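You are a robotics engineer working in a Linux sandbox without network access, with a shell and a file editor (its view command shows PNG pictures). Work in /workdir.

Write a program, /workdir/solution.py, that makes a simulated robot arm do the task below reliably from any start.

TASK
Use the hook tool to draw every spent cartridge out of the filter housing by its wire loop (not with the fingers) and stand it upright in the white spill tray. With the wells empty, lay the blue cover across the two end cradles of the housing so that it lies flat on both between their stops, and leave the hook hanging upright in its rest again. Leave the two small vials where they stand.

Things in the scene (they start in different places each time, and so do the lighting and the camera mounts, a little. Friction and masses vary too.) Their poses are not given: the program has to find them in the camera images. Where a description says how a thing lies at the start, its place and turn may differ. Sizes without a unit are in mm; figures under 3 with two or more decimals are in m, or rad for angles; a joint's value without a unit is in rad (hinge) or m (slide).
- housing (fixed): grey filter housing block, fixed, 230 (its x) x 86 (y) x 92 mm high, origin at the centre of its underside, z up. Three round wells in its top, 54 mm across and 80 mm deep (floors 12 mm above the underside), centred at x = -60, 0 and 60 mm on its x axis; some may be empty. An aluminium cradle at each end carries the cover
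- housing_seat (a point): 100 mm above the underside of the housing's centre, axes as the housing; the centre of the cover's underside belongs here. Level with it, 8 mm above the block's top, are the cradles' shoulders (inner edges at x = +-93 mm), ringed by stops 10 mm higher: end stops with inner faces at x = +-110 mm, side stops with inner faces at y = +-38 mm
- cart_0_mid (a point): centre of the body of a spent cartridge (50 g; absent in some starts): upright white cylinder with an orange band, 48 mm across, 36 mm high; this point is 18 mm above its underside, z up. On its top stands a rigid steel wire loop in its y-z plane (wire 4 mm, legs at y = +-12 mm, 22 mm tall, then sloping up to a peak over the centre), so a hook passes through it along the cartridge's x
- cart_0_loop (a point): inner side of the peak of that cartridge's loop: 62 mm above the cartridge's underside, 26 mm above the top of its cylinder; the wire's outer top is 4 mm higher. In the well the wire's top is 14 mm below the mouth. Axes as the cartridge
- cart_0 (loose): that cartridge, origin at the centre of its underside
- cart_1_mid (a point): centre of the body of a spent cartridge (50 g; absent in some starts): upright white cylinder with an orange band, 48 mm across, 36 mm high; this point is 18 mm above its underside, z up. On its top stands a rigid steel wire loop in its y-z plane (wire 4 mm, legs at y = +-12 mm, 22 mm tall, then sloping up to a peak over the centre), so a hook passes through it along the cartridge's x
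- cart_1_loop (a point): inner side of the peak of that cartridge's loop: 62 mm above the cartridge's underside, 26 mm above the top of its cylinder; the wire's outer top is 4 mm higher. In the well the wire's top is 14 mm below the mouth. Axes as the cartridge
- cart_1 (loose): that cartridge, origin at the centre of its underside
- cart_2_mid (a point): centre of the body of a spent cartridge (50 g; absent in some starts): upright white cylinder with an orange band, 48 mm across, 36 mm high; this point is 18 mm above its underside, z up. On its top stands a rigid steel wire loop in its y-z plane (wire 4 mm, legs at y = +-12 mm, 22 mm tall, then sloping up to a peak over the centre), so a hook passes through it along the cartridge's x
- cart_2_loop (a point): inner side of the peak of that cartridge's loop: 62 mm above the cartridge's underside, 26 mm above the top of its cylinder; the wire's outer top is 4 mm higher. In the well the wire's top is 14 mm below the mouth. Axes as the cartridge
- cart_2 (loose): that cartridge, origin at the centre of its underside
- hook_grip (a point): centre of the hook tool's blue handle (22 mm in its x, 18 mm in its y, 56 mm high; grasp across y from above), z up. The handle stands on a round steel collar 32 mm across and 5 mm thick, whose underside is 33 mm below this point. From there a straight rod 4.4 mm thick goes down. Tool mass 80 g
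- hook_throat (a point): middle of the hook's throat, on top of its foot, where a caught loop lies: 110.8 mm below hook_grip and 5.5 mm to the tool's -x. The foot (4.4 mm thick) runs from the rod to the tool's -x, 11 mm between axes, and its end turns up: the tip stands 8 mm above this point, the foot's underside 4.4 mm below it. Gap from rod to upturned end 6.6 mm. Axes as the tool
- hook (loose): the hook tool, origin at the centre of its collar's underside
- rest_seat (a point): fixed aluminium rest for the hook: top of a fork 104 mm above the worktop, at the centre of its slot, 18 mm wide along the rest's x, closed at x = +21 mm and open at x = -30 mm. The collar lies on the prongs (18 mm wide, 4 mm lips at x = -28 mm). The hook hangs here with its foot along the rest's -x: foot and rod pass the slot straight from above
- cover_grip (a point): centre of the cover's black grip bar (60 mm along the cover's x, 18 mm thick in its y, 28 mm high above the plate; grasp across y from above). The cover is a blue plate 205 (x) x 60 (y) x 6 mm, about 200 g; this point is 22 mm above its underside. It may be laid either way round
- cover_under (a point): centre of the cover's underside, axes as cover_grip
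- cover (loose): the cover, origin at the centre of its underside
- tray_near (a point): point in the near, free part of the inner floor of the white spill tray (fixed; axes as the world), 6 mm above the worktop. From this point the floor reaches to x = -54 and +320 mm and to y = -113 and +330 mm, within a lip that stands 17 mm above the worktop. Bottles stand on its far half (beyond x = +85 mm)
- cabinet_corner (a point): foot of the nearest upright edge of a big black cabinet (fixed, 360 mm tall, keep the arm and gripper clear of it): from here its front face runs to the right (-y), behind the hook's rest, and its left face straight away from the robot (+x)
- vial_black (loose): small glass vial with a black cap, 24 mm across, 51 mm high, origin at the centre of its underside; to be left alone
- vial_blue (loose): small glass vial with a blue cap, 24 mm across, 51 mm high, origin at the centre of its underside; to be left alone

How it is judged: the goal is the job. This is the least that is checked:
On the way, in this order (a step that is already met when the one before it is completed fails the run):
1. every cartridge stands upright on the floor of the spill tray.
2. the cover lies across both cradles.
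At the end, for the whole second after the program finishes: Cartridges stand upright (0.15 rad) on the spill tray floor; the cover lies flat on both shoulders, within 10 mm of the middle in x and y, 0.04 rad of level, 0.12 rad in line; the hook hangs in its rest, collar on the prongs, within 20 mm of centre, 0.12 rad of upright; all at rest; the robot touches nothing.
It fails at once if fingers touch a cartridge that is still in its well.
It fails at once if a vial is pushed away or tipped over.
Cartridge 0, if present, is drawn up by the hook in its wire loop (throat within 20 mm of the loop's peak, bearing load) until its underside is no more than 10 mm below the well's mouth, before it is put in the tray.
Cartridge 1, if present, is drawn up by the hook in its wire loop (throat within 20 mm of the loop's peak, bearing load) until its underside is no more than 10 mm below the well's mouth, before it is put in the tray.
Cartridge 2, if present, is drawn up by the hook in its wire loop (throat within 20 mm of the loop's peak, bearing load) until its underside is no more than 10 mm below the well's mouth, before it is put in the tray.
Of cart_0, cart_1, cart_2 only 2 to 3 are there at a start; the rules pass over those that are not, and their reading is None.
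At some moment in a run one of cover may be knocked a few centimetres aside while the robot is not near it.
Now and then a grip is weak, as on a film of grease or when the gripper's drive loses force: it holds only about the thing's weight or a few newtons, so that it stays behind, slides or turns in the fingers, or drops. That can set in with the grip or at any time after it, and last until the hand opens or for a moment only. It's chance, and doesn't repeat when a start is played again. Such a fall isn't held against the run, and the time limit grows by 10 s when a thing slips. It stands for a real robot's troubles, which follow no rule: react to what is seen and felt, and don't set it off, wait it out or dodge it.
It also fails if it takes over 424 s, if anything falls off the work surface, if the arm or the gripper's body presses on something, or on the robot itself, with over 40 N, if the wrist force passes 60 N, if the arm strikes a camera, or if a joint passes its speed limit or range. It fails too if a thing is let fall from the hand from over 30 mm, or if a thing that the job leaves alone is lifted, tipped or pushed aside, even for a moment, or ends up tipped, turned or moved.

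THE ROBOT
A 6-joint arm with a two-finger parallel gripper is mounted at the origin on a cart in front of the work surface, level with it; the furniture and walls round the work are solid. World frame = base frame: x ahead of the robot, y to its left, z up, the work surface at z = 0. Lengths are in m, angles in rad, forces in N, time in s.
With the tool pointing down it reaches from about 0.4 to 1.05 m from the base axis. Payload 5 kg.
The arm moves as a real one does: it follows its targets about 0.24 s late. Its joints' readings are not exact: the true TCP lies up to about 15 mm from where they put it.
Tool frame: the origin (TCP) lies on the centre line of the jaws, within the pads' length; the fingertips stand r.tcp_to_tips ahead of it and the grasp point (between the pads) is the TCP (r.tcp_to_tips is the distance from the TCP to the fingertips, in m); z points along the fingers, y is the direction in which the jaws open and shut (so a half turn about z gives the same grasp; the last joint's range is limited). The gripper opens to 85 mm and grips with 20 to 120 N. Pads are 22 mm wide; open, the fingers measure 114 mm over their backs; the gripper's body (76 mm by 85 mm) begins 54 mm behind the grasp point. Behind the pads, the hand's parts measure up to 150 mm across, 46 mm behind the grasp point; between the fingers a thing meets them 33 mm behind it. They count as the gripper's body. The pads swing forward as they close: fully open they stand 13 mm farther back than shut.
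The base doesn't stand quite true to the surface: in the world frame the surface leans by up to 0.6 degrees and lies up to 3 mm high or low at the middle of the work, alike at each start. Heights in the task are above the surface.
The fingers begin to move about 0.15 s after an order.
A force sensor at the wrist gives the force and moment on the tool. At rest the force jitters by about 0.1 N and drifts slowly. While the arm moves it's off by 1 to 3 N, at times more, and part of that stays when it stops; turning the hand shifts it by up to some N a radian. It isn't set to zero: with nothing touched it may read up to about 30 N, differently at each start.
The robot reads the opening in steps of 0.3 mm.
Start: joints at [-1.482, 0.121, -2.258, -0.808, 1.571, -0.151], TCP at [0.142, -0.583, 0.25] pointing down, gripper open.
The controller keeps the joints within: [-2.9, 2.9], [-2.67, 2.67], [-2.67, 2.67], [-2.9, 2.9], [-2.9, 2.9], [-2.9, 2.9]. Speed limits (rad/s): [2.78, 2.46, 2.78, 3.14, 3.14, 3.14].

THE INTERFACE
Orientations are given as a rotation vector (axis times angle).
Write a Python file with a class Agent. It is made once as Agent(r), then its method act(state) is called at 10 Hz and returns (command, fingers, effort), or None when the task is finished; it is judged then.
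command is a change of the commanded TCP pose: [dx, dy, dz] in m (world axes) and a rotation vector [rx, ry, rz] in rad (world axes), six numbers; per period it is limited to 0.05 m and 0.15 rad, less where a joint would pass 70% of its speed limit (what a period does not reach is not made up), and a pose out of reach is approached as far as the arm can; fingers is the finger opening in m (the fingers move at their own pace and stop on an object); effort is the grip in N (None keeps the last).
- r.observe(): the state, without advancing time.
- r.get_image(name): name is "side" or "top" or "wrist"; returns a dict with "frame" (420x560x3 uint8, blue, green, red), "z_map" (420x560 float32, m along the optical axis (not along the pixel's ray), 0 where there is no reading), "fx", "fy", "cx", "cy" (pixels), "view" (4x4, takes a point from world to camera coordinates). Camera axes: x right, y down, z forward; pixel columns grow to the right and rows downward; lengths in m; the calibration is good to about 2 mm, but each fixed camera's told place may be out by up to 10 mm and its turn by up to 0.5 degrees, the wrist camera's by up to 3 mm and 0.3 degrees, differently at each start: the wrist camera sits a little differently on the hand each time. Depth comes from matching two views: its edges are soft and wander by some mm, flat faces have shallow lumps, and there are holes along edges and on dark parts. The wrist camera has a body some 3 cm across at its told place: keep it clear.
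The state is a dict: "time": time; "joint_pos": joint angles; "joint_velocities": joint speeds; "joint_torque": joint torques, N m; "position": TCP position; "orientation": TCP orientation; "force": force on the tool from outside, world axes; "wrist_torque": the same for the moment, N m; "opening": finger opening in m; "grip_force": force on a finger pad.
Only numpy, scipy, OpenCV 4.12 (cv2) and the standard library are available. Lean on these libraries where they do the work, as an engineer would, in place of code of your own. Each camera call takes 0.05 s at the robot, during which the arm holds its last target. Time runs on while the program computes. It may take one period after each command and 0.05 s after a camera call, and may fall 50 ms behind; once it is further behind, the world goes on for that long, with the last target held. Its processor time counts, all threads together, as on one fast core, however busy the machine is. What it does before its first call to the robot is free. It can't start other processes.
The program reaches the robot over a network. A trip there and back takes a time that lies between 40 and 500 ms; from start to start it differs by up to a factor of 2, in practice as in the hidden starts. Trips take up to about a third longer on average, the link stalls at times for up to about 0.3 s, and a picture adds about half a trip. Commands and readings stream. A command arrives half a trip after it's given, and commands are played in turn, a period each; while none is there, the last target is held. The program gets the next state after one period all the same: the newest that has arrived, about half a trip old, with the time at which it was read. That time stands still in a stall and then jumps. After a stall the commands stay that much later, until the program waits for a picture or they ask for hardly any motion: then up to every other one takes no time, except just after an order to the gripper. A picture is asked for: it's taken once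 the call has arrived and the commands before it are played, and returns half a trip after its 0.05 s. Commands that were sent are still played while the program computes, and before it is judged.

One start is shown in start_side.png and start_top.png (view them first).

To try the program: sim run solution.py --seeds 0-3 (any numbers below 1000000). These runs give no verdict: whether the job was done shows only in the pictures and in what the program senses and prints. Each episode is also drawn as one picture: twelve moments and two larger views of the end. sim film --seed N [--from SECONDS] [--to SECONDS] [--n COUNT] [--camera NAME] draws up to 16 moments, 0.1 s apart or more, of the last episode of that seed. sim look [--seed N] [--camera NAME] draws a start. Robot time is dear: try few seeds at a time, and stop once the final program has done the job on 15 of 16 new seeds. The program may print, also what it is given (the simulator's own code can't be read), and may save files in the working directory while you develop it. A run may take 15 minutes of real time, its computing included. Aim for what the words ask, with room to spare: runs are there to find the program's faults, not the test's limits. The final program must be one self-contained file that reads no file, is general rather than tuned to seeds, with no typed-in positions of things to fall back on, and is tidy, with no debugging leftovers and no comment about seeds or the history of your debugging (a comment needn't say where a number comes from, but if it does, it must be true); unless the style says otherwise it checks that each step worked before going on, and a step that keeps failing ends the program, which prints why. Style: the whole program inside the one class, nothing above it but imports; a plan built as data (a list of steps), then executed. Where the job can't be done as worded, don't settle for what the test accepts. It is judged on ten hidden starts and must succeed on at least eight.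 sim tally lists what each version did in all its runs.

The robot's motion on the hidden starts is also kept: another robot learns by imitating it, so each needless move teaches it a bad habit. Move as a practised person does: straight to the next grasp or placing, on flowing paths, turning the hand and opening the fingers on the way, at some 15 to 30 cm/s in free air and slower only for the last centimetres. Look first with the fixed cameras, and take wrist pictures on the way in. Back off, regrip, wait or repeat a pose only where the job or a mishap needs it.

View /workdir/start_side.png

View /workdir/start_top.png

```bash
cd /workdir; ls -la; sim --help; sim run --help; sim film --help; sim look --help; nproc; python3 -V; python3 -c "import matplotlib"
```

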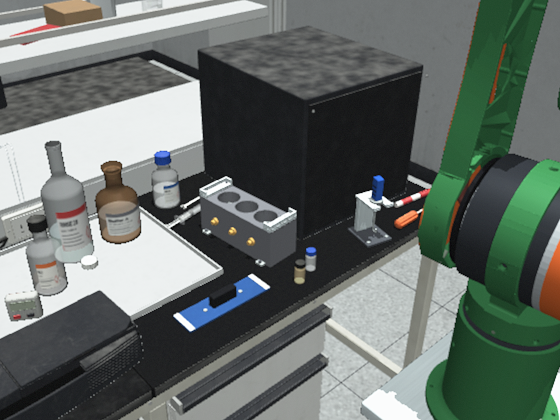

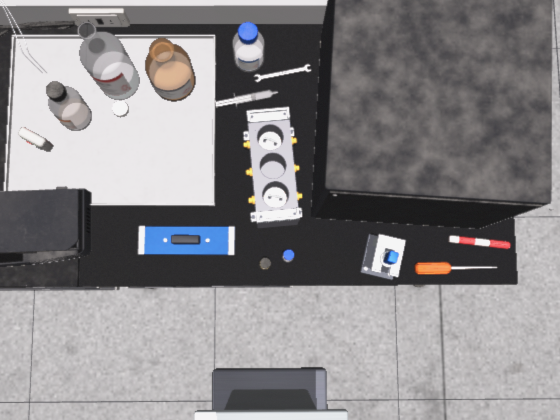

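```text
total 628
drwxr-xr-x  3 agent agent   4096 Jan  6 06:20 .
drwxr-xr-x 23 root  root    4096 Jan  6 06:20 ..
drwxr-xr-x  2 agent agent   4096 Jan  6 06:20 pics
-rw-r--r--  1 agent agent 346382 Jan  1  1970 start_side.png
-rw-r--r--  1 agent agent 278759 Jan  1  1970 start_top.png
usage: sim [-h] {run,look,film,tally} ...

positional arguments:
  {run,look,film,tally}

options:
  -h, --help            show this help message and exit
usage: sim run [-h] [--seeds SEEDS] [--film] program

positional arguments:
  program

options:
  -h, --help     show this help message and exit
  --seeds SEEDS
  --film
usage: sim film [-h] [--seed SEED] [--from START] [--to STOP] [--n N]
                [--camera CAMERA]

options:
  -h, --help       show this help message and exit
  --seed SEED
  --from START
  --to STOP
  --n N
  --camera CAMERA
usage: sim look [-h] [--seed SEED] [--camera CAMERA]

options:
  -h, --help       show this help message and exit
  --seed SEED
  --camera CAMERA
4
Python 3.13.15
Traceback (most recent call last):
  File "<string>", line 1, in <module>
    import matplotlib
ModuleNotFoundError: No module named 'matplotlib'
```

```bash
cd /workdir; mkdir -p d; cat > cap.py <<'E'
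import numpy as np, pickle, time, os
class Agent:
    def __init__(s,r):
        s.r=r
    def act(s,st):
        r=s.r
        print(st, r.tcp_to_tips, [a for a in dir(r) if not a.startswith('_')])
        d={}
        for n in ('top','side','wrist'):
            d[n]=r.get_image(n); print(n,r.observe()['time'])
        d['top2']=r.get_image('top')
        d['st']=st
        pickle.dump(d,open('/workdir/d/cap_%d.pkl'%(time.time_ns()%10**12),'wb'))
        for n in ('top','side','wrist'):
            print(n,[d[n][k] for k in('fx','fy','cx','cy')]);print(np.linalg.inv(d[n]['view']).round(4))
        return None
E
time sim run cap.py --seeds 0-5; ls d pics
```

```text
seed 0: ran (3.88 s)
  peaks (forces smoothed over 0.04 s; joint_speed as a share of its limit): {'wrist_N': 0.03, 'joint_speed': 0.0}
  printed:
    {'time': 0.0, 'joint_pos': array([-1.48210235,  0.12127497, -2.25865659, -0.8080048 ,  1.57080028,
           -0.15110522]), 'joint_velocities': array([ 6.86364085e-04, -3.69077256e-04, -1.21302907e-03, -5.48874655e-04,
           -1.11232995e-03, -8.80373309e-05]), 'joint_torque': array([ 4.65585352e-02, -5.33510787e+01,  3.10560150e+01, -8.32951528e+00,
           -5.02573258e-03,  3.71005397e-03]), 'position': array([ 0.14245383, -0.58246064,  0.24974665]), 'orientation': array([-2.47055480e+00,  1.93927022e+00,  1.21095898e-03]), 'force': array([  8.61897243,  16.89720083, -28.32395937]), 'wrist_torque': array([ 0.57211829, -0.02431131,  0.16059903]), 'grip_force': 0.0, 'opening': 0.085475} 0.019 ['PlanningError', 'get_image', 'observe', 'tcp_to_tips']
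    top 0.4667
    side 1.1083
    wrist 1.725
    top [658.3422999478684, 658.3422999478684, 271.38323601482125, 210.44269377900832]
    [[-2.0000e-04 -9.8920e-01  1.4620e-01  3.9380e-01]
     [-1.0000e+00 -1.0000e-03 -8.1000e-03  3.3300e-02]
     [ 8.2000e-03 -1.4620e-01 -9.8920e-01  1.4046e+00]
     [ 0.0000e+00  0.0000e+00  0.0000e+00  1.0000e+00]]
    side [609.292793830087, 609.292793830087, 274.9488492301832, 209.06121801213078]
    [[-0.6735 -0.3851  0.6309 -0.2763]
     [-0.7391  0.3633 -0.5672  0.7498]
     [-0.0108 -0.8483 -0.5294  0.7993]
     [ 0.      0.      0.      1.    ]]
    wrist [462.6939926542871, 462.6939926542871, 276.9132939469555, 207.90934679218086]
    [[-0.9716 -0.2258 -0.0709  0.148 ]
     [-0.2366  0.9255  0.2958 -0.6611]
     [-0.0012  0.3041 -0.9526  0.3741]
     [ 0.      0.      0.      1.    ]]
seed 1: ran (3.7 s)
  peaks (forces smoothed over 0.04 s; joint_speed as a share of its limit): {'wrist_N': 0.03, 'joint_speed': 0.0}
  printed:
    {'time': 0.0, 'joint_pos': array([-1.48209983,  0.12127728, -2.2586601 , -0.80800731,  1.57080099,
           -0.15109856]), 'joint_velocities': array([-9.57478901e-05,  1.82257141e-04, -1.04621807e-03, -1.25234437e-04,
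            1.06404354e-03,  8.98808373e-04]), 'joint_torque': array([ 4.86408737e-02, -5.33636705e+01,  3.10607676e+01, -8.32808924e+00,
            5.58540115e-03,  8.81121387e-03]), 'position': array([ 0.14245532, -0.58245878,  0.24974402]), 'orientation': array([-2.47054850e+00,  1.93927354e+00,  1.21371180e-03]), 'force': array([  2.60786804, -15.87221412,  -7.29733818]), 'wrist_torque': array([ 0.04498518, -0.01391716,  0.06036904]), 'grip_force': 0.0, 'opening': 0.085475} 0.019 ['PlanningError', 'get_image', 'observe', 'tcp_to_tips']
    top 0.425
    side 0.9917
    wrist 1.6083
    top [658.3422999478684, 658.3422999478684, 271.38323601482125, 210.44269377900832]
    [[-0.0191 -0.9923  0.1222  0.3886]
     [-0.9998  0.0179 -0.0104  0.0241]
     [ 0.0081 -0.1224 -0.9924  1.397 ]
     [ 0.      0.      0.      1.    ]]
    side [609.292793830087, 609.292793830087, 274.9488492301832, 209.06121801213078]
    [[-0.6867 -0.3959  0.6097 -0.2586]
     [-0.7269  0.3763 -0.5744  0.7545]
     [-0.002  -0.8376 -0.5462  0.823 ]
     [ 0.      0.      0.      1.    ]]
    wrist [462.6939926542871, 462.6939926542871, 276.9132939469555, 207.90934679218086]
    [[-0.9716 -0.2258 -0.0709  0.148 ]
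     [-0.2366  0.9255  0.2958 -0.6611]
     [-0.0012  0.3041 -0.9526  0.3741]
     [ 0.      0.      0.      1.    ]]
seed 2: ran (3.31 s)
  peaks (forces smoothed over 0.04 s; joint_speed as a share of its limit): {'wrist_N': 0.03, 'joint_speed': 0.0}
  printed:
    {'time': 0.0, 'joint_pos': array([-1.48209644,  0.12127736, -2.25865848, -0.80800504,  1.57079825,
           -0.15109654]), 'joint_velocities': array([-0.00023679, -0.00052388,  0.0006388 ,  0.0003299 ,  0.00051602,
           -0.00091967]), 'joint_torque': array([ 4.65930313e-02, -5.33721350e+01,  3.10556397e+01, -8.32970671e+00,
           -4.15441615e-03, -7.04796783e-03]), 'position': array([ 0.14245674, -0.58245868,  0.24974427]), 'orientation': array([-2.47055088e+00,  1.93927268e+00,  1.21764515e-03]), 'force': array([ -0.64145424,  -6.24264826, -24.2439492 ]), 'wrist_torque': array([ 0.10563677, -0.37106028,  0.09414898]), 'grip_force': 0.0, 'opening': 0.085475} 0.019 ['PlanningError', 'get_image', 'observe', 'tcp_to_tips']
    top 0.3417
    side 0.85
    wrist 1.3583
    top [658.3422999478684, 658.3422999478684, 271.38323601482125, 210.44269377900832]
    [[-0.0298 -0.9891  0.1443  0.3783]
     [-0.9996  0.0297 -0.0026  0.0148]
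     [-0.0017 -0.1443 -0.9895  1.4304]
     [ 0.      0.      0.      1.    ]]
    side [609.292793830087, 609.292793830087, 274.9488492301832, 209.06121801213078]
    [[-0.6627 -0.3879  0.6406 -0.2524]
     [-0.7485  0.3689 -0.551   0.7519]
     [-0.0225 -0.8446 -0.5348  0.8189]
     [ 0.      0.      0.      1.    ]]
    wrist [462.6939926542871, 462.6939926542871, 276.9132939469555, 207.90934679218086]
    [[-0.9716 -0.2258 -0.0709  0.148 ]
     [-0.2366  0.9255  0.2958 -0.6611]
     [-0.0012  0.3041 -0.9526  0.3741]
     [ 0.      0.      0.      1.    ]]
seed 3: ran (3.79 s)
  peaks (forces smoothed over 0.04 s; joint_speed as a share of its limit): {'wrist_N': 0.03, 'joint_speed': 0.0}
  printed:
    {'time': 0.0, 'joint_pos': array([-1.48209889,  0.12127691, -2.258661  , -0.80800533,  1.57080438,
           -0.15109988]), 'joint_velocities': array([-4.23045565e-04,  5.47977605e-04,  4.33553941e-05,  5.55040294e-04,
           -3.92712314e-04, -6.54068007e-04]), 'joint_torque': array([ 3.85560519e-02, -5.33863560e+01,  3.10534764e+01, -8.31893364e+00,
            3.76904340e-04, -1.50801067e-03]), 'position': array([ 0.14245651, -0.58245774,  0.24974324]), 'orientation': array([-2.47054744e+00,  1.93926817e+00,  1.21253439e-03]), 'force': array([ 7.90370605, -0.17235226,  0.46353753]), 'wrist_torque': array([-0.01346926, -0.10098394,  0.06931267]), 'grip_force': 0.0, 'opening': 0.085475} 0.019 ['PlanningError', 'get_image', 'observe', 'tcp_to_tips']
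    top 0.425
    side 1.05
    wrist 1.6667
    top [658.3422999478684, 658.3422999478684, 271.38323601482125, 210.44269377900832]
    [[-0.0123 -0.9915  0.1294  0.3931]
     [-0.9999  0.0116 -0.0059  0.0146]
     [ 0.0044 -0.1295 -0.9916  1.4245]
     [ 0.      0.      0.      1.    ]]
    side [609.292793830087, 609.292793830087, 274.9488492301832, 209.06121801213078]
    [[-0.6367 -0.4305  0.6397 -0.2768]
     [-0.7704  0.3214 -0.5506  0.7512]
     [ 0.0314 -0.8434 -0.5364  0.8162]
     [ 0.      0.      0.      1.    ]]
    wrist [462.6939926542871, 462.6939926542871, 276.9132939469555, 207.90934679218086]
    [[-0.9716 -0.2258 -0.0709  0.148 ]
     [-0.2366  0.9255  0.2958 -0.6611]
     [-0.0012  0.3041 -0.9526  0.3741]
     [ 0.      0.      0.      1.    ]]
seed 4: ran (3.49 s)
  peaks (forces smoothed over 0.04 s; joint_speed as a share of its limit): {'wrist_N': 0.03, 'joint_speed': 0.0}
  printed:
    {'time': 0.0, 'joint_pos': array([-1.48209924,  0.12127738, -2.25865919, -0.80800331,  1.57080152,
           -0.15110006]), 'joint_velocities': array([-2.81110554e-06,  2.50704375e-04, -4.02115116e-04, -5.83005034e-04,
           -6.91295014e-04,  1.80996101e-04]), 'joint_torque': array([ 4.49183889e-02, -5.33795855e+01,  3.10534334e+01, -8.32589872e+00,
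           -1.27420594e-02, -5.38566410e-03]), 'position': array([ 0.14245574, -0.58245829,  0.24974342]), 'orientation': array([-2.47054841e+00,  1.93926930e+00,  1.21655197e-03]), 'force': array([-19.51112455,  -1.50399474,  -5.97532653]), 'wrist_torque': array([-0.09195771,  0.53543714,  0.18088535]), 'grip_force': 0.0, 'opening': 0.085475} 0.019 ['PlanningError', 'get_image', 'observe', 'tcp_to_tips']
    top 0.3833
    side 0.95
    wrist 1.4917
    top [658.3422999478684, 658.3422999478684, 271.38323601482125, 210.44269377900832]
    [[-0.0353 -0.9883  0.1482  0.3917]
     [-0.9993  0.0335 -0.0151  0.0217]
     [ 0.01   -0.1486 -0.9888  1.3919]
     [ 0.      0.      0.      1.    ]]
    side [609.292793830087, 609.292793830087, 274.9488492301832, 209.06121801213078]
    [[-0.6553 -0.414   0.6318 -0.2698]
     [-0.7549  0.3322 -0.5654  0.7544]
     [ 0.0242 -0.8475 -0.5303  0.8237]
     [ 0.      0.      0.      1.    ]]
    wrist [462.6939926542871, 462.6939926542871, 276.9132939469555, 207.90934679218086]
    [[-0.9716 -0.2258 -0.0709  0.148 ]
     [-0.2366  0.9255  0.2958 -0.6611]
     [-0.0012  0.3041 -0.9526  0.3741]
     [ 0.      0.      0.      1.    ]]
seed 5: ran (2.99 s)
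  peaks (forces smoothed over 0.04 s; joint_speed as a share of its limit): {'wrist_N': 0.03, 'joint_speed': 0.0}
  printed:
    {'time': 0.0, 'joint_pos': array([-1.4820987 ,  0.12127471, -2.25865985, -0.80800917,  1.570802  ,
           -0.15110322]), 'joint_velocities': array([ 0.00042812,  0.00117651, -0.00063181, -0.00108762,  0.00017929,
           -0.00010582]), 'joint_torque': array([ 4.58682153e-02, -5.33971849e+01,  3.10438154e+01, -8.32147284e+00,
           -1.53193232e-02,  4.33961007e-03]), 'position': array([ 0.14245626, -0.58245938,  0.24974616]), 'orientation': array([-2.47055626e+00,  1.93926806e+00,  1.20753824e-03]), 'force': array([  4.00454639, -19.9246669 ,  -3.84601491]), 'wrist_torque': array([-1.34754273, -0.14565222, -0.65824461]), 'grip_force': 0.0, 'opening': 0.085475} 0.019 ['PlanningError', 'get_image', 'observe', 'tcp_to_tips']
    top 0.3
    side 0.7083
    wrist 1.1417
    top [658.3422999478684, 658.3422999478684, 271.38323601482125, 210.44269377900832]
    [[-0.0224 -0.9877  0.1546  0.3673]
     [-0.9997  0.021  -0.0109  0.0213]
     [ 0.0075 -0.1548 -0.9879  1.423 ]
     [ 0.      0.      0.      1.    ]]
    side [609.292793830087, 609.292793830087, 274.9488492301832, 209.06121801213078]
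    [[-0.6696 -0.3964  0.628  -0.2498]
     [-0.7424  0.3784 -0.5528  0.7439]
     [-0.0185 -0.8364 -0.5477  0.8112]
     [ 0.      0.      0.      1.    ]]
    wrist [462.6939926542871, 462.6939926542871, 276.9132939469555, 207.90934679218086]
    [[-0.9716 -0.2258 -0.0709  0.148 ]
     [-0.2366  0.9255  0.2958 -0.6611]
     [-0.0012  0.3041 -0.9526  0.3741]
     [ 0.      0.      0.      1.    ]]
6 run
d:
cap_535432974155.pkl
cap_535778629300.pkl
cap_536143806470.pkl
cap_536235147357.pkl
cap_547850364010.pkl
cap_547886916269.pkl

pics:

real	0m31.854s
user	0m0.030s
sys	0m0.019s
```

```bash
cd /workdir; cat > u.py <<'E'
import numpy as np, pickle, glob, cv2
np.set_printoptions(precision=4,suppress=True,linewidth=170)
def cloud(im):
    z=im['z_map'];v,u=np.indices(z.shape)
    P=np.stack([(u-im['cx'])/im['fx']*z,(v-im['cy'])/im['fy']*z,z],-1)
    T=np.linalg.inv(im['view']);P=P@T[:3,:3].T+T[:3,3];P[z<=0]=np.nan
    return P
def hmap(im,lo=-.01,hi=.17):
    z=cloud(im)[...,2];o=cv2.applyColorMap(np.uint8(np.clip(np.nan_to_num((z-lo)/(hi-lo)),0,1)*255),cv2.COLORMAP_TURBO);o[np.isnan(z)]=0;return o
def caps(): return [pickle.load(open(f,'rb')) for f in sorted(glob.glob('d/cap_*'))]
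def up(a,k): return cv2.resize(a,None,fx=k,fy=k,interpolation=cv2.INTER_NEAREST)
E
python3 -c "
from u import *
C=caps()
cv2.imwrite('a.png',np.vstack([np.hstack([c['top']['frame'][:320] for c in C[i:i+3]]) for i in (0,3)]+[np.hstack([c['side']['frame'] for c in C[i:i+3]]) for i in (0,3)]))
c=C[0]
cv2.imwrite('b.png',np.vstack([up(c['top']['frame'][80:300,100:450],4),up(hmap(c['top'])[80:300,100:450],4)]))
cv2.imwrite('c.png',np.vstack([up(c['side']['frame'][150:350,150:420],4),up(hmap(c['side'])[150:350,150:420],4)]))
cv2.imwrite('e.png',np.hstack([c['wrist']['frame'],hmap(c['wrist'],-.8,.4)]))
"
```

View /workdir/a.png

View /workdir/b.png

View /workdir/c.png

View /workdir/e.png

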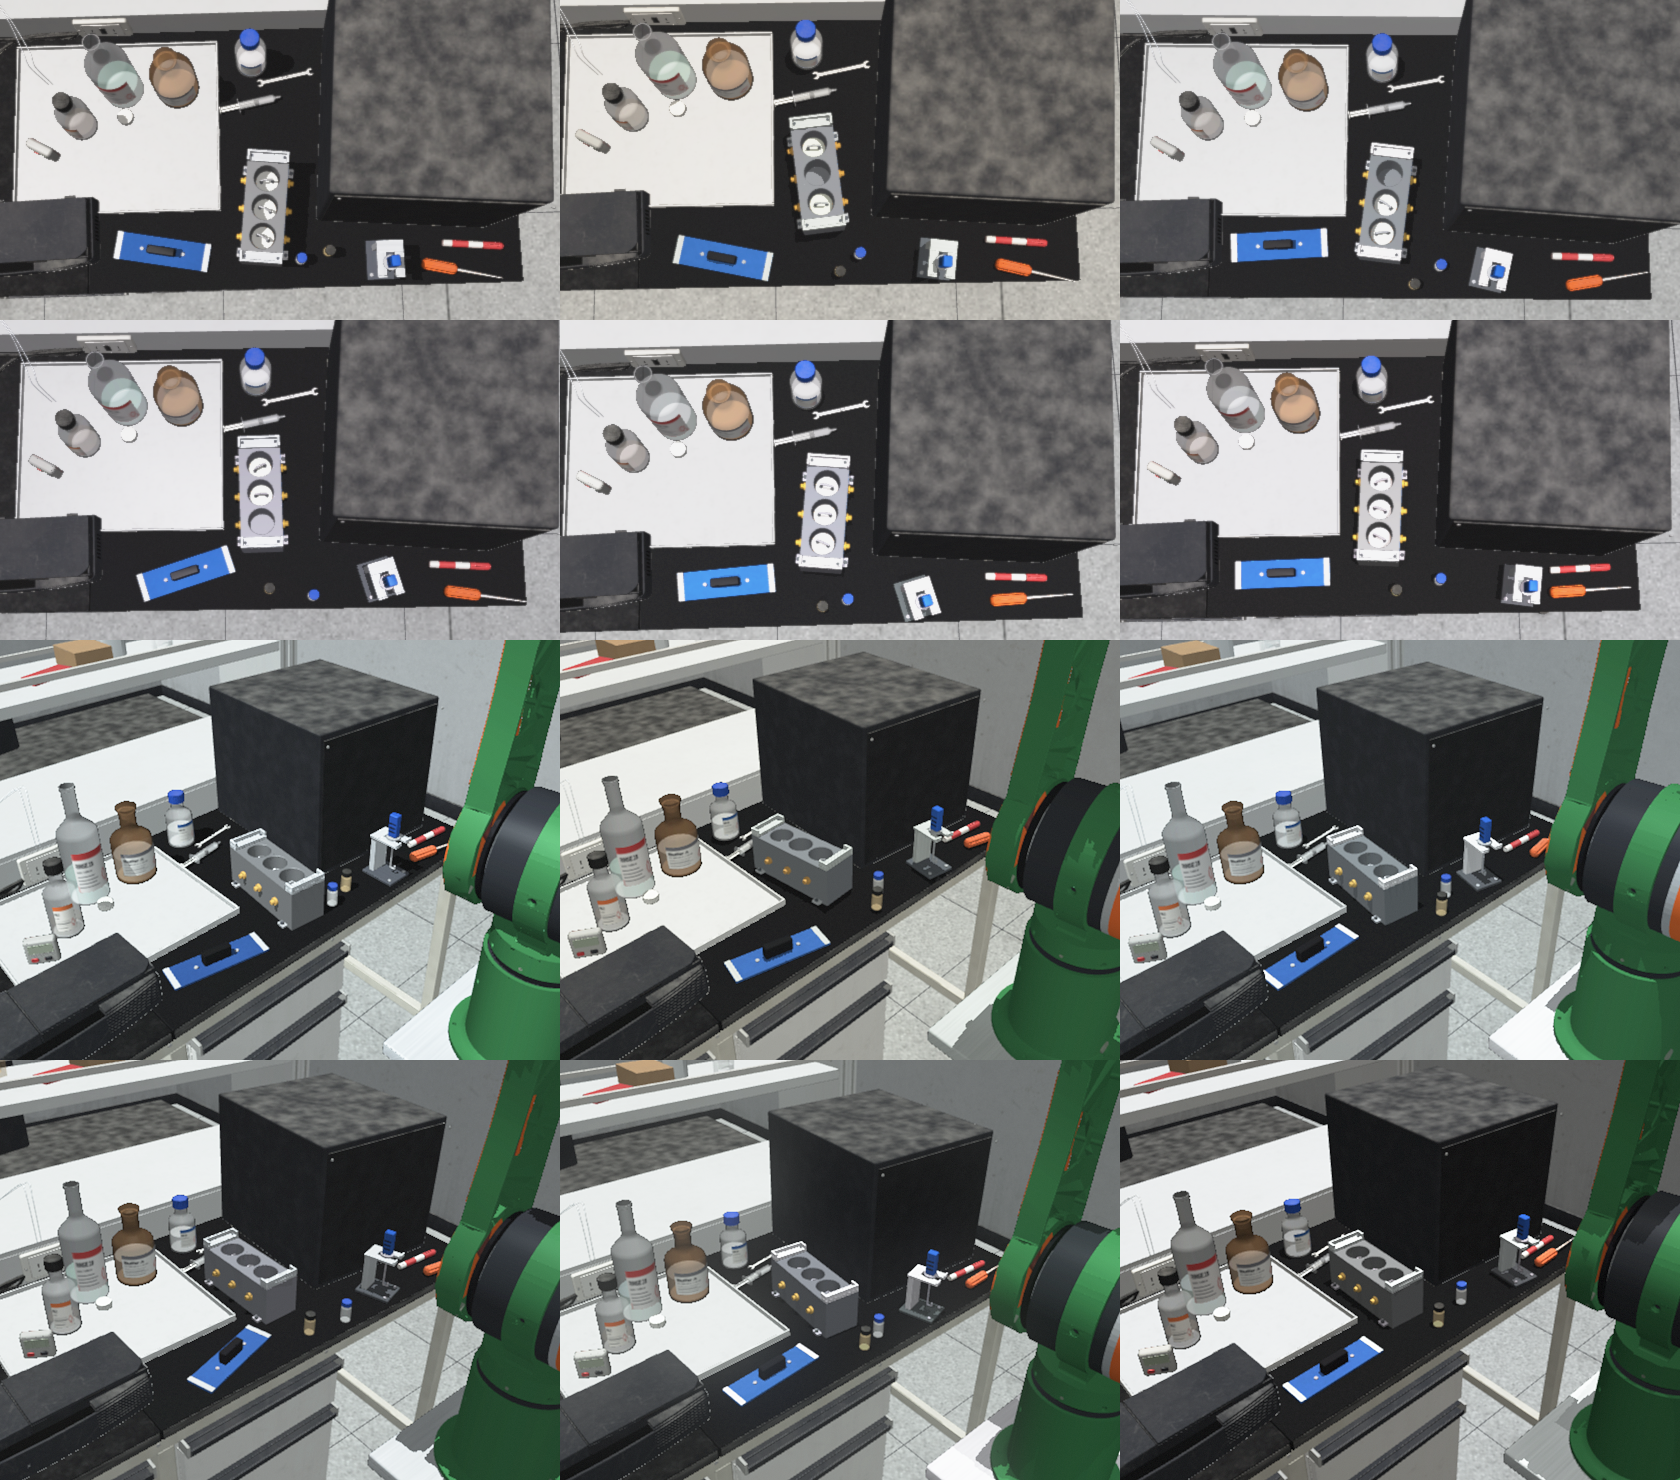

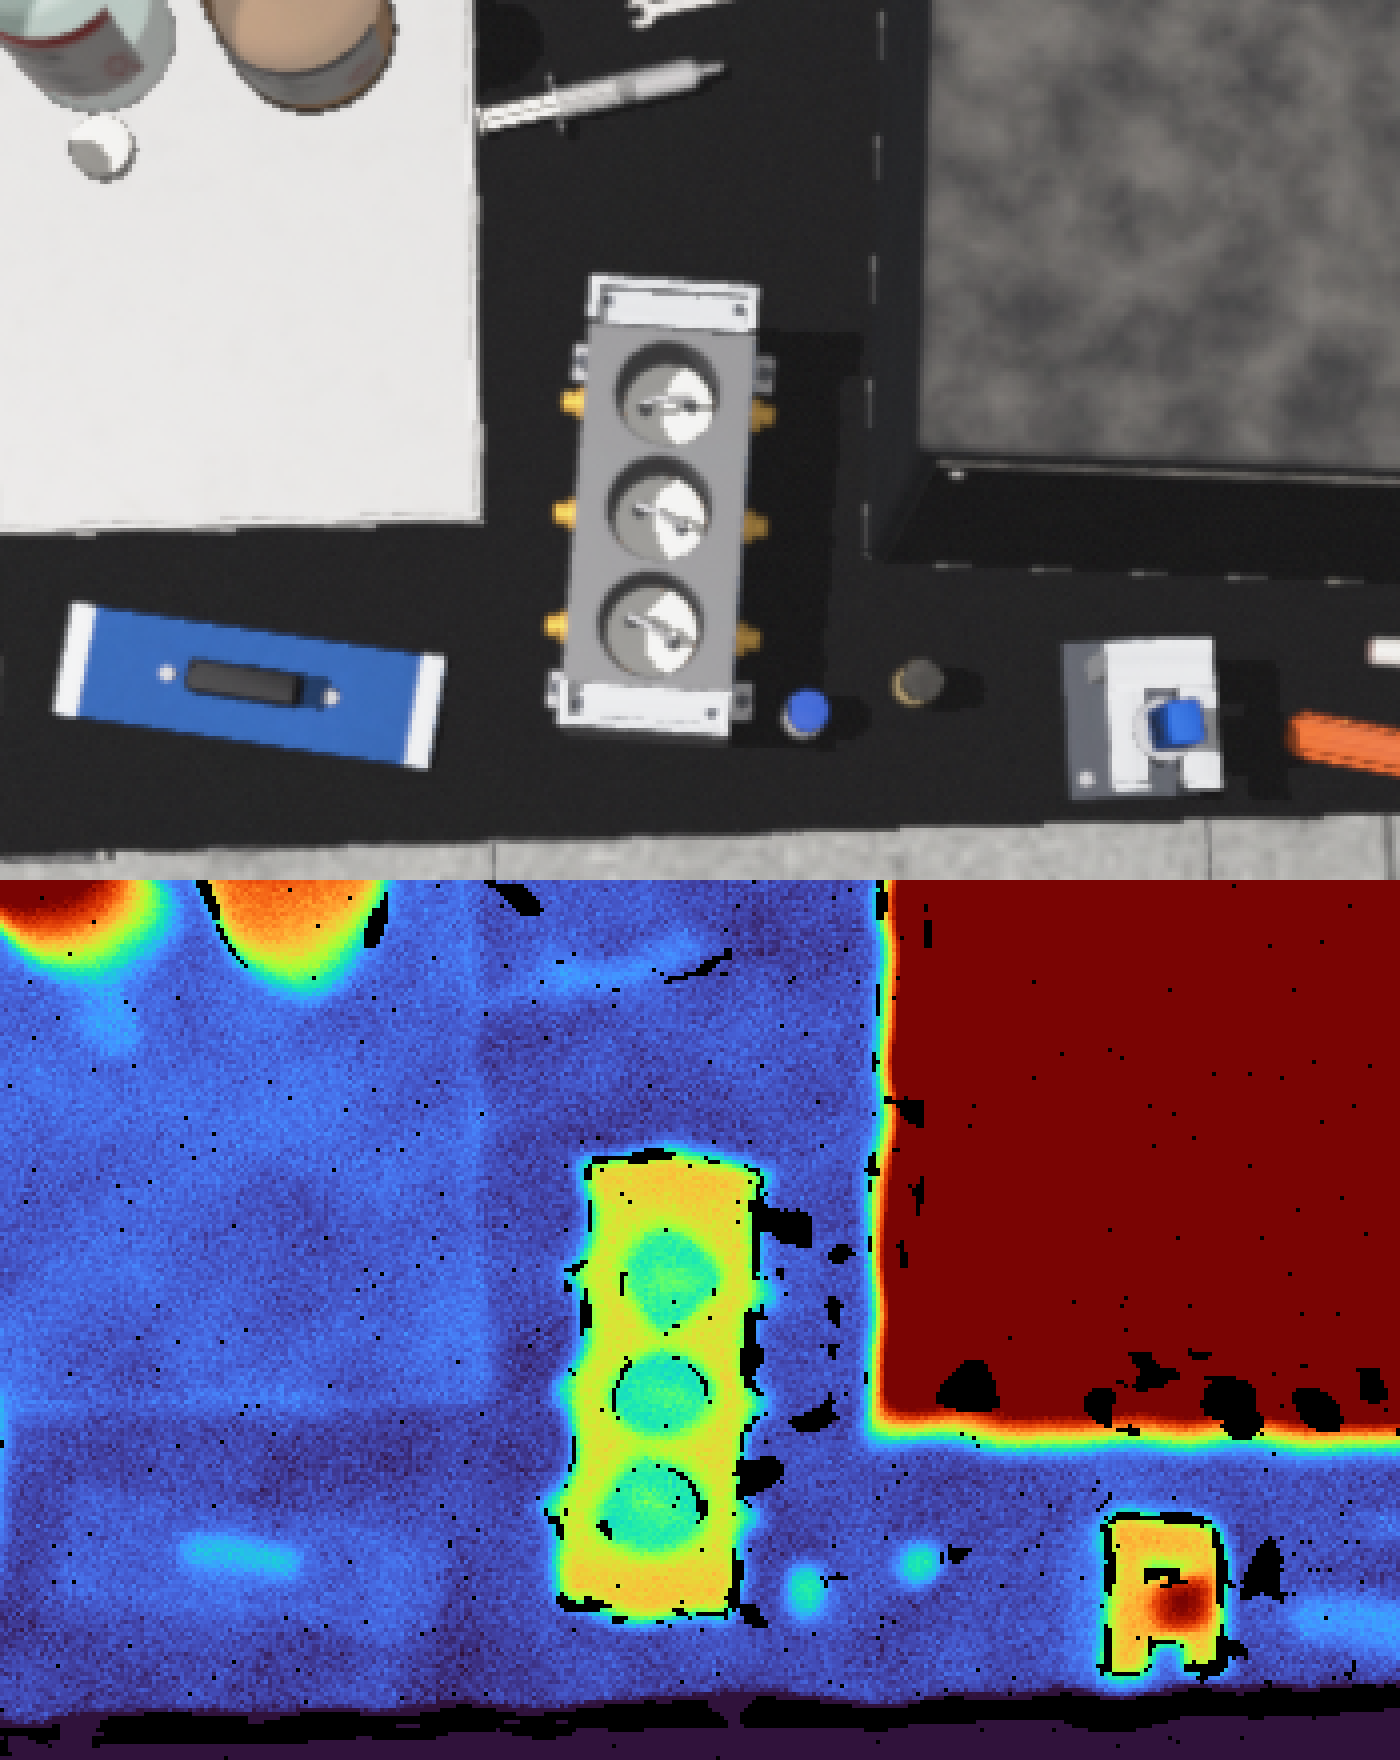

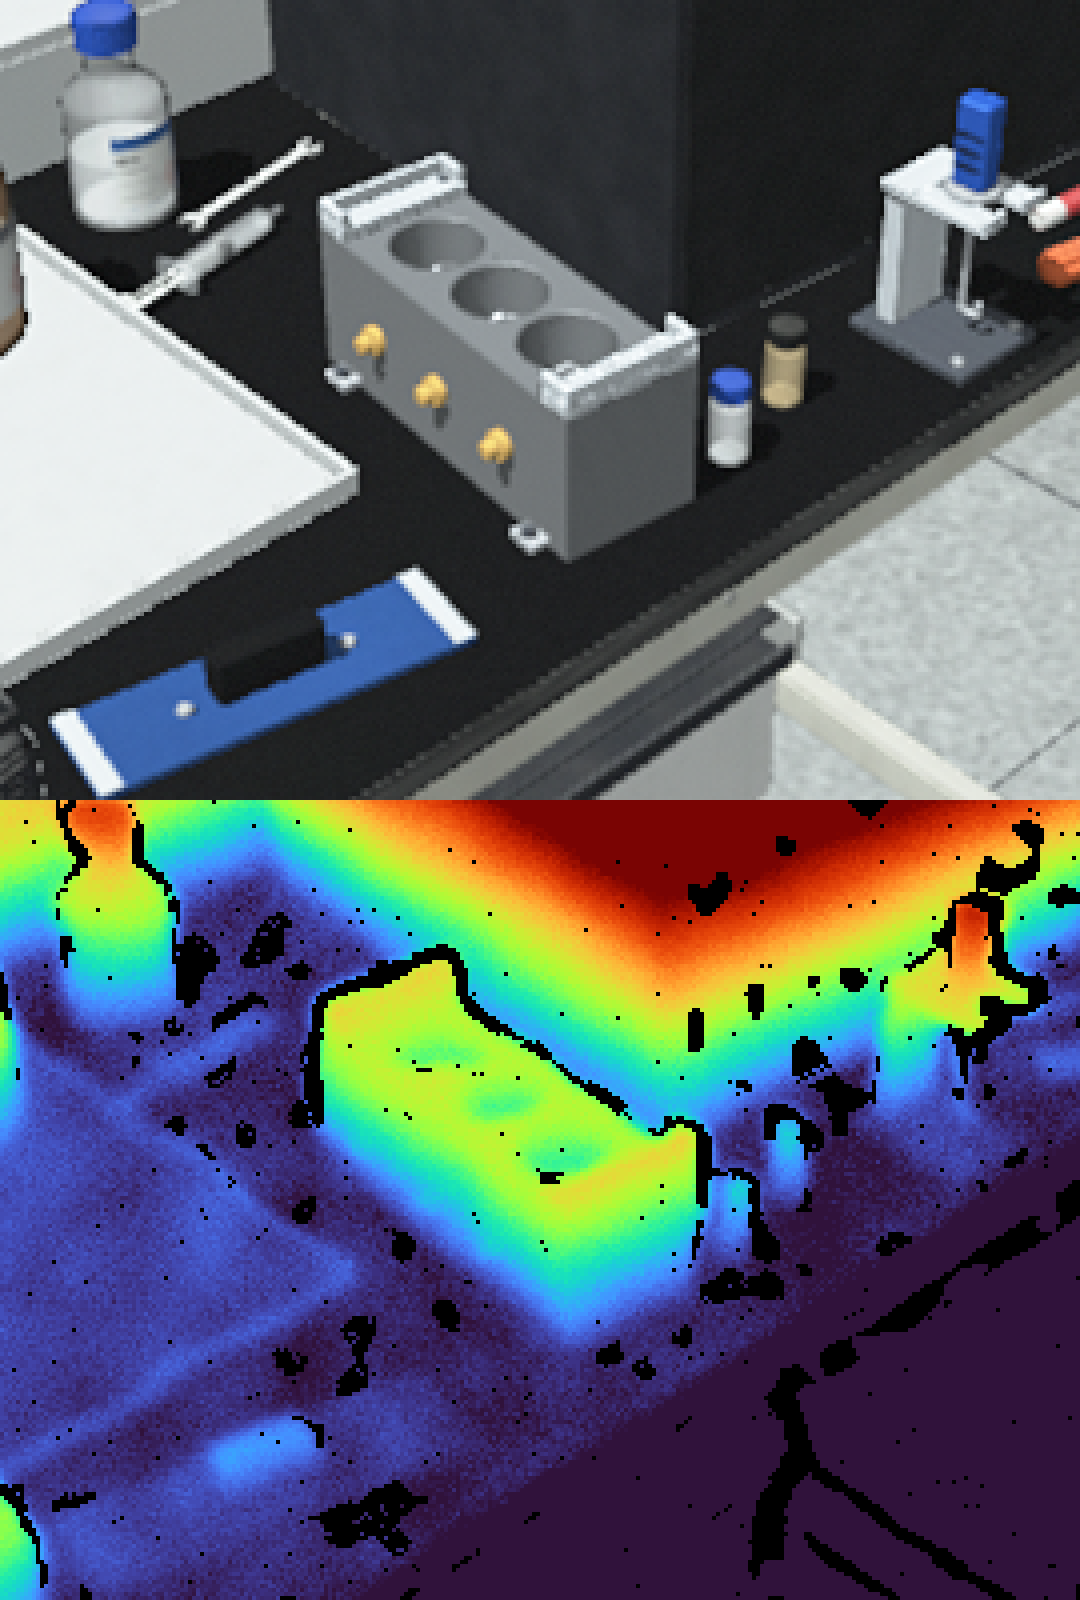

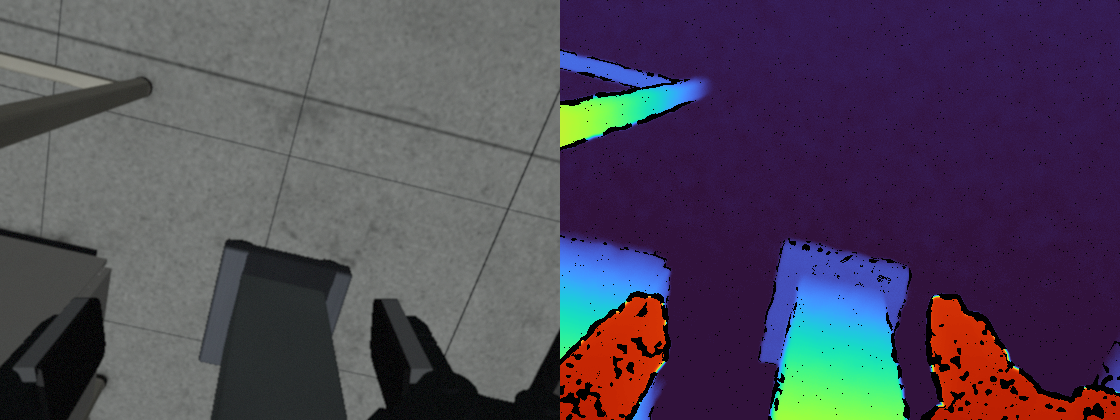

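```bash
cd /workdir; cat > t1.py <<'E'
from u import *
from scipy import ndimage as ni
for c in caps():
    im=c['top'];P=cloud(im);hsv=cv2.cvtColor(im['frame'],cv2.COLOR_BGR2HSV)
    m=(abs(P[...,2])<.025)&(hsv[...,2]<70)
    Q=P[m]
    for t in (.012,.006,.004):
        k=np.linalg.lstsq(np.c_[Q[:,:2],np.ones(len(Q))],Q[:,2],rcond=None)[0]
        Q=Q[abs(Q[:,:2]@k[:2]+k[2]-Q[:,2])<t]
    H=P[...,2]-P[...,:2]@k[:2]-k[2]
    print('plane',k,k@[.6,0,1])
    for nm,mask in (('mid',(H>.078)&(H<.125)),('cab',abs(H-.36)<.015),('blue',(abs(hsv[...,0].astype(int)-110)<12)&(hsv[...,1]>110)&(hsv[...,2]>60)),('white',(abs(H-.008)<.012)&(hsv[...,2]>150)&(hsv[...,1]<40))):
        L,n=ni.label(ni.binary_opening(ni.binary_closing(mask),iterations=2))
        for i in range(1,n+1):
            mm=(L==i)&np.isfinite(H)
            if mm.sum()<(60 if nm=='blue' else 500):continue
            r=cv2.minAreaRect(np.float32(P[mm][:,:2]))
            print('  ',nm,mm.sum(),np.r_[r[0],r[1],r[2]],np.median(H[mm]).round(4),np.median(hsv[mm],0), min(cv2.boxPoints(r),key=lambda p:p[0]+abs(p[1])) if nm in('cab','white') else '')
E
python3 t1.py
```

```text
plane [ 0.0085 -0.0029 -0.0003] 0.004769791527572389
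   mid 5096 [ 1.0083  0.2267  0.6856  0.06   88.9071] 0.0951 [ 15.   3. 226.] 
   mid 958 [ 0.863   0.2092  0.0901  0.092  24.3092] 0.1127 [ 14.  71. 166.] 
   mid 583 [ 0.7808  0.4201  0.0598  0.0627 32.3711] 0.1072 [ 11.  15. 160.] 
   mid 2595 [ 0.5849  0.0246  0.0894  0.2382 83.1521] 0.0905 [120.   3. 163.] 
   mid 5361 [0.5426 0.4772 0.1403 0.1794 0.8982] 0.0903 [128.  10.  79.] 
   mid 522 [ 0.4678 -0.2273  0.051   0.0765 86.7729] 0.1015 [110.   3. 232.] 
   cab 42540 [ 0.7187 -0.2785  0.3695  0.3538 86.4224] 0.3597 [12. 10. 97.] [ 0.5537 -0.0831]
   blue 315 [ 0.9424  0.0476  0.039   0.0688 87.7961] 0.1324 [113. 163. 213.] 
   blue 2086 [ 0.5045  0.2509  0.1776  0.0631 79.9812] 0.0071 [109. 173. 187.] 
   blue 95 [ 0.4803 -0.0513  0.0223  0.0224  0.0879] 0.0385 [112. 168. 213.] 
   blue 121 [ 0.4591 -0.2249  0.02    0.0213 11.3715] 0.1551 [110. 190. 215.] 
   white 24250 [ 0.7835  0.2883  0.5801  0.3887 89.5048] 0.0058 [ 15.   3. 233.] [ 0.5866 -0.0001]
plane [ 0.0008 -0.0001 -0.0062] -0.005730121971064526
   mid 1031 [ 0.987   0.4388  0.2508  0.0229 89.1495] 0.0906 [ 21.  11. 226.] 
   mid 1037 [ 0.8449  0.2161  0.0803  0.095  33.7541] 0.1133 [ 14.  77. 177.] 
   mid 568 [ 0.768   0.4307  0.0574  0.0628 32.6784] 0.1082 [ 16.  23. 171.] 
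   mid 2534 [0.6301 0.0386 0.2374 0.0853 6.9639] 0.0902 [108.   6. 165.] 
   mid 4664 [0.5285 0.4752 0.1347 0.1579 0.9266] 0.0897 [120.   7.  75.] 
   cab 43551 [ 0.7022 -0.2695  0.3722  0.3447 86.0536] 0.3595 [ 15.  16. 101.] [ 0.5431 -0.0719]
   blue 307 [ 0.9304  0.0569  0.037   0.0716 88.3297] 0.1312 [113. 158. 211.] 
   blue 2222 [ 0.4648  0.2419  0.1789  0.0628 78.009 ] 0.0054 [108. 170. 200.] 
   blue 93 [ 0.4704 -0.0495  0.0206  0.0212 42.9925] 0.0349 [112. 165. 214.] 
   blue 127 [ 0.4424 -0.2075  0.0208  0.022  34.0933] 0.1483 [108. 183. 225.] 
   white 26026 [0.7692 0.2983 0.3899 0.5818 0.0893] 0.0062 [ 20.   8. 234.] [0.5747 0.0071]
plane [ 0.0014 -0.0066  0.0012] 0.002056099418383915
   mid 5775 [1.0105 0.216  0.0504 0.6805 0.0349] 0.0971 [  0.   1. 223.] 
   mid 1013 [ 0.8559  0.2049  0.0828  0.0946 16.0509] 0.1141 [ 14.  67. 173.] 
   mid 637 [ 0.7876  0.4194  0.0638  0.0613 45.2656] 0.1082 [ 13.  11. 152.] 
   mid 2581 [ 0.6079  0.0346  0.0863  0.2376 82.0697] 0.0903 [108.  14. 165.] 
   mid 5423 [0.5452 0.4771 0.136  0.1801 2.815 ] 0.0894 [120.  13.  81.] 
   cab 45288 [ 0.7301 -0.2721  0.3551  0.3779 86.2564] 0.3592 [12.  6. 97.] [ 0.5532 -0.0826]
   blue 335 [0.9289 0.0425 0.0483 0.0403 7.2471] 0.1372 [113. 163. 213.] 
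   blue 2152 [0.527  0.2619 0.0639 0.1774 3.504 ] 0.0066 [108. 174. 214.] 
   blue 96 [ 0.4847 -0.0821  0.0206  0.0237 44.5579] 0.0409 [112. 167. 215.] 
   blue 130 [ 0.4637 -0.1822  0.0256  0.0239 72.4336] 0.1473 [109. 191. 216.] 
   white 25501 [ 0.7824  0.2843  0.5801  0.39   89.7599] 0.0068 [  0.   1. 231.] [ 0.5862 -0.0049]
plane [ 0.0043 -0.0136 -0.0075] -0.004974870607484469
   mid 4445 [ 1.001   0.2141  0.6779  0.0486 89.7453] 0.096 [130.   3. 222.] 
   mid 952 [ 0.8551  0.1994  0.0861  0.0884 26.2573] 0.1133 [ 13.   65.  173.5] 
   mid 528 [ 0.7825  0.4135  0.056   0.0609 45.2463] 0.1082 [  8.    8.  148.5] 
   mid 2520 [0.6498 0.03   0.2405 0.0866 1.8882] 0.0913 [125.  16. 205.] 
   mid 5241 [0.5363 0.4729 0.1331 0.1821 3.2789] 0.0924 [120.  16.  78.] 
   mid 509 [ 0.4714 -0.2249  0.0667  0.055  20.6385] 0.0995 [120.   3. 243.] 
   cab 44317 [ 0.7187 -0.2889  0.3774  0.3619 86.6235] 0.3608 [150.   6.  96.] [ 0.5491 -0.0899]
   blue 281 [ 0.9448  0.0376  0.0374  0.0868 87.8826] 0.1326 [113. 162. 215.] 
   blue 2149 [ 0.4888  0.194   0.0644  0.1794 17.5051] 0.0054 [108. 177. 217.] 
   blue 98 [ 0.4615 -0.2234  0.0188  0.0165 39.4211] 0.1485 [109.  164.5 220.5] 
   blue 98 [ 0.4391 -0.0824  0.0222  0.0212 89.0318] 0.0396 [112. 169. 217.] 
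   white 24789 [ 0.7783  0.2797  0.5815  0.3922 89.2888] 0.006 [130.   2. 231.] [ 0.5786 -0.0086]
plane [-0.001  -0.0058 -0.0127] -0.013286714466320453
   mid 8963 [ 1.0139  0.2136  0.6856  0.075  89.3066] 0.0969 [120.   1. 232.] 
   mid 1008 [ 0.8499  0.2076  0.0863  0.0972 27.674 ] 0.1143 [ 14.  78. 190.] 
   mid 646 [ 0.775   0.4174  0.0568  0.0685 51.6246] 0.1078 [  9.  12. 163.] 
   mid 2659 [ 0.6292  0.0124  0.09    0.2406 84.5845] 0.0908 [118.  16. 209.] 
   mid 4884 [0.5315 0.4695 0.1406 0.1613 2.9866] 0.0907 [120.  16.  78.] 
   cab 47167 [ 0.7151 -0.2803  0.3739  0.3792 85.3363] 0.36 [ 10.   5. 100.] [ 0.5414 -0.0786]
   blue 288 [0.9302 0.0461 0.0777 0.0395 8.48  ] 0.135 [112. 157. 240.] 
   blue 2217 [0.499  0.2291 0.0643 0.1787 3.8274] 0.0048 [105. 171. 238.] 
   blue 100 [ 0.4552 -0.0283  0.0223  0.021  42.7016] 0.0382 [111. 164. 241.] 
   blue 66 [ 0.4386 -0.1752  0.0162  0.0167 15.5766] 0.1543 [104. 171. 245.] 
   white 25655 [ 0.7716  0.2869  0.5808  0.3908 89.0246] 0.0063 [150.   1. 233.] [ 0.5713 -0.0002]
plane [ 0.0028 -0.0066 -0.0101] -0.008455363824210865
   mid 7389 [ 1.0102  0.2226  0.6892  0.0675 88.9283] 0.0962 [135.   2. 233.] 
   mid 504 [0.9029 0.0427 0.0482 0.0608 0.5944] 0.0897 [140.    4.  214.5] 
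   mid 965 [ 0.8543  0.1996  0.0816  0.1001 41.4208] 0.1134 [ 13.  77. 183.] 
   mid 595 [ 0.7795  0.4144  0.0574  0.0658 36.388 ] 0.1081 [  8.  14. 167.] 
   mid 2440 [ 0.631   0.0316  0.0863  0.2393 84.7602] 0.09 [150.   3. 210.] 
   mid 5235 [0.5374 0.4745 0.138  0.1803 2.3783] 0.0906 [120.  16.  79.] 
   mid 517 [ 0.4629 -0.2692  0.0572  0.0703 87.0939] 0.0986 [120.   1. 245.] 
   cab 43523 [ 0.7202 -0.2831  0.3701  0.3746 85.4674] 0.3597 [150.   6. 100.] [ 0.5481 -0.0839]
   blue 309 [0.9311 0.0425 0.0607 0.0391 7.4337] 0.1332 [112. 157. 238.] 
   blue 2123 [0.5025 0.2454 0.0644 0.1779 0.8716] 0.0058 [107. 171. 236.] 
   blue 82 [ 0.4835 -0.0971  0.0214  0.0239 41.2661] 0.04 [111. 162. 240.] 
   blue 118 [ 0.4538 -0.2654  0.0201  0.0228 27.3724] 0.1498 [107. 169. 242.] 
   white 24282 [ 0.7767  0.2833  0.5817  0.3922 89.7681] 0.006 [135.   2. 234.] [ 0.5794 -0.0068]
```

```bash
cd /workdir; cat > ex1.py <<'E'
import numpy as np, pickle, time, cv2
from scipy import ndimage as ni
from scipy.spatial.transform import Rotation as Rot
def cloud(im):
    z=im['z_map'];v,u=np.indices(z.shape)
    P=np.stack([(u-im['cx'])/im['fx']*z,(v-im['cy'])/im['fy']*z,z],-1)
    T=np.linalg.inv(im['view']);P=P@T[:3,:3].T+T[:3,3];P[z<=0]=np.nan
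    return P
def rot(p): return Rot.from_euler('ZYX',[p[3],p[4],p[5]+np.pi])
class Agent:
    def __init__(s,r):
        s.r=r;s.g=s.run();s.log=[];s.ims=[];s.op=.085
    def act(s,st):
        s.st=st
        try: c=next(s.g)
        except StopIteration:
            pickle.dump((s.log,s.ims),open('/workdir/d/ex_%d.pkl'%(time.time_ns()%10**13),'wb'));return None
        s.log.append((st,s.p.copy()))
        return c,s.op,60
    def go(s,*p):
        p=np.r_[p,0,0];a=s.p.copy();d=p-a
        n=int(max(np.linalg.norm(d[:3])/.018,abs(d[3])/.08,6))
        for i in range(1,n+1):
            q=a+d*(1-np.cos(np.pi*i/n))/2
            c=np.r_[q[:3]-s.p[:3],(rot(q)*rot(s.p).inv()).as_rotvec()];s.p=q;yield c
    def wait(s,n):
        for i in range(n): yield np.zeros(6)
    def pic(s,tag,n='wrist'):
        im=s.r.get_image(n);im['tag']=tag;im['st']=s.r.observe();im['cmd']=s.p.copy();s.ims.append(im);return im
    def run(s):
        e=Rot.from_rotvec(s.st['orientation']).as_euler('ZYX');s.p=np.r_[s.st['position'],e[0],e[1],e[2]%(2*np.pi)-np.pi]
        im=s.pic('top','top');P=cloud(im);hsv=cv2.cvtColor(im['frame'],cv2.COLOR_BGR2HSV)
        Q=P[(abs(P[...,2])<.025)&(hsv[...,2]<70)];H=P[...,2]-np.median(Q[:,2])
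        def blobs(mask):
            L,n=ni.label(ni.binary_opening(ni.binary_closing(mask),iterations=2))
            return [cv2.minAreaRect(np.float32(P[(L==i)&np.isfinite(H)][:,:2])) for i in range(1,n+1)]
        bl=lambda hsv:(abs(hsv[...,0].astype(int)-110)<12)&(hsv[...,1]>110)&(hsv[...,2]>60)
        blue=bl(hsv)
        ho=min(blobs((H>.078)&(H<.125)),key=lambda r:abs(max(r[1])-.235)+abs(min(r[1])-.086))[0]
        hk=min(blobs(blue&(H>.11)),key=lambda r:r[0][0])[0]
        cv=max(blobs(blue&(H<.02)),key=lambda r:max(r[1]))[0]
        s.op=.045
        yield from s.go(hk[0],hk[1],.26,-np.pi); s.pic('hook0')
        yield from s.wait(8); s.pic('hook0b')
        yield from s.go(hk[0],hk[1],.21,-np.pi)
        yield from s.wait(8); im=s.pic('hook1');s.pic('side','side')
        W=cloud(im);m=bl(cv2.cvtColor(im['frame'],cv2.COLOR_BGR2HSV))&(W[...,2]>.12)&(np.linalg.norm(W[...,:2]-hk,axis=-1)<.05)
        Q=W[m];zt=np.percentile(Q[:,2],88);r=cv2.minAreaRect(np.float32(Q[Q[:,2]>zt-.003][:,:2]));print(hk,r,zt)
        a=np.radians((r[2]+45)%90-45);hk=r[0];yw=max(a,-.25)-np.pi
        yield from s.go(*hk,.20,yw)
        yield from s.go(*hk,zt-.026,yw)
        yield from s.wait(6);s.pic('pre');s.op=0
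        yield from s.wait(10);s.pic('grip');s.pic('side','side')
        yield from s.go(*hk,.26,yw)
        yield from s.wait(6);s.pic('lift')
        yield from s.go(.43,ho[1]+.03,.26,-2.5)
        yield from s.go(.45,ho[1]+.03,.26,0)
        yield from s.go(ho[0]-.06,ho[1],.26,0)
        yield from s.wait(6);s.pic('h0')
        yield from s.go(ho[0]-.02,ho[1],.235,0)
        yield from s.wait(6);s.pic('h1');s.pic('side','side');s.pic('top','top')
        yield from s.go(ho[0]+.04,ho[1],.235,0.3)
        yield from s.wait(6);s.pic('h2')
        yield from s.go(.64,.2,.25,0)
        yield from s.go(.64,.2,.19,0)
        yield from s.wait(6);s.pic('tray');s.pic('side','side');s.pic('top','top')
        yield from s.go(.55,.2,.26,0)
        yield from s.go(.43,ho[1]+.03,.26,-2.5)
        yield from s.go(*hk,.26,yw)
        yield from s.go(*hk,zt-.025,yw)
        yield from s.wait(6);s.op=.045
        yield from s.wait(8)
        yield from s.go(*hk,.26,yw)
        yield from s.go(.43,.05,.22,-2.5)
        yield from s.go(*cv,.16,-np.pi/2)
        yield from s.wait(6);s.pic('cover')
        yield from s.go(*cv,.09,-np.pi/2)
        yield from s.wait(6);s.pic('cover2')
E
sim run ex1.py --seeds 0,3; ls d pics
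```

```text
seed 0: ran (45.38 s, 0.11 s of it while the program computed)
  peaks (forces smoothed over 0.04 s; joint_speed as a share of its limit): {'wrist_N': 8.0, 'joint_speed': 0.49}
  printed:
    (0.46374574303627014, -0.182157963514328) ((0.4655364155769348, -0.18250614404678345), (0.01678614132106304, 0.02099778689444065), 75.9769287109375) 0.17385421056363717
seed 3: ran (45.13 s, 0.07 s of it while the program computed)
  peaks (forces smoothed over 0.04 s; joint_speed as a share of its limit): {'wrist_N': 8.51, 'joint_speed': 0.51}
  printed:
    (0.4614565968513489, -0.2233744114637375) ((0.46365100145339966, -0.21706797182559967), (0.021628668531775475, 0.01713717170059681), 15.563799858093262) 0.1746741416677951
seed 0 drawn, picture: /workdir/pics/film_8_0.png
seed 3 drawn, picture: /workdir/pics/film_8_3.png
2 run
d:
cap_535432974155.pkl
cap_535778629300.pkl
cap_536143806470.pkl
cap_536235147357.pkl
cap_547850364010.pkl
cap_547886916269.pkl
ex_6926961038891.pkl
ex_6927630747522.pkl

pics:
film_8_0.png
film_8_3.png
```

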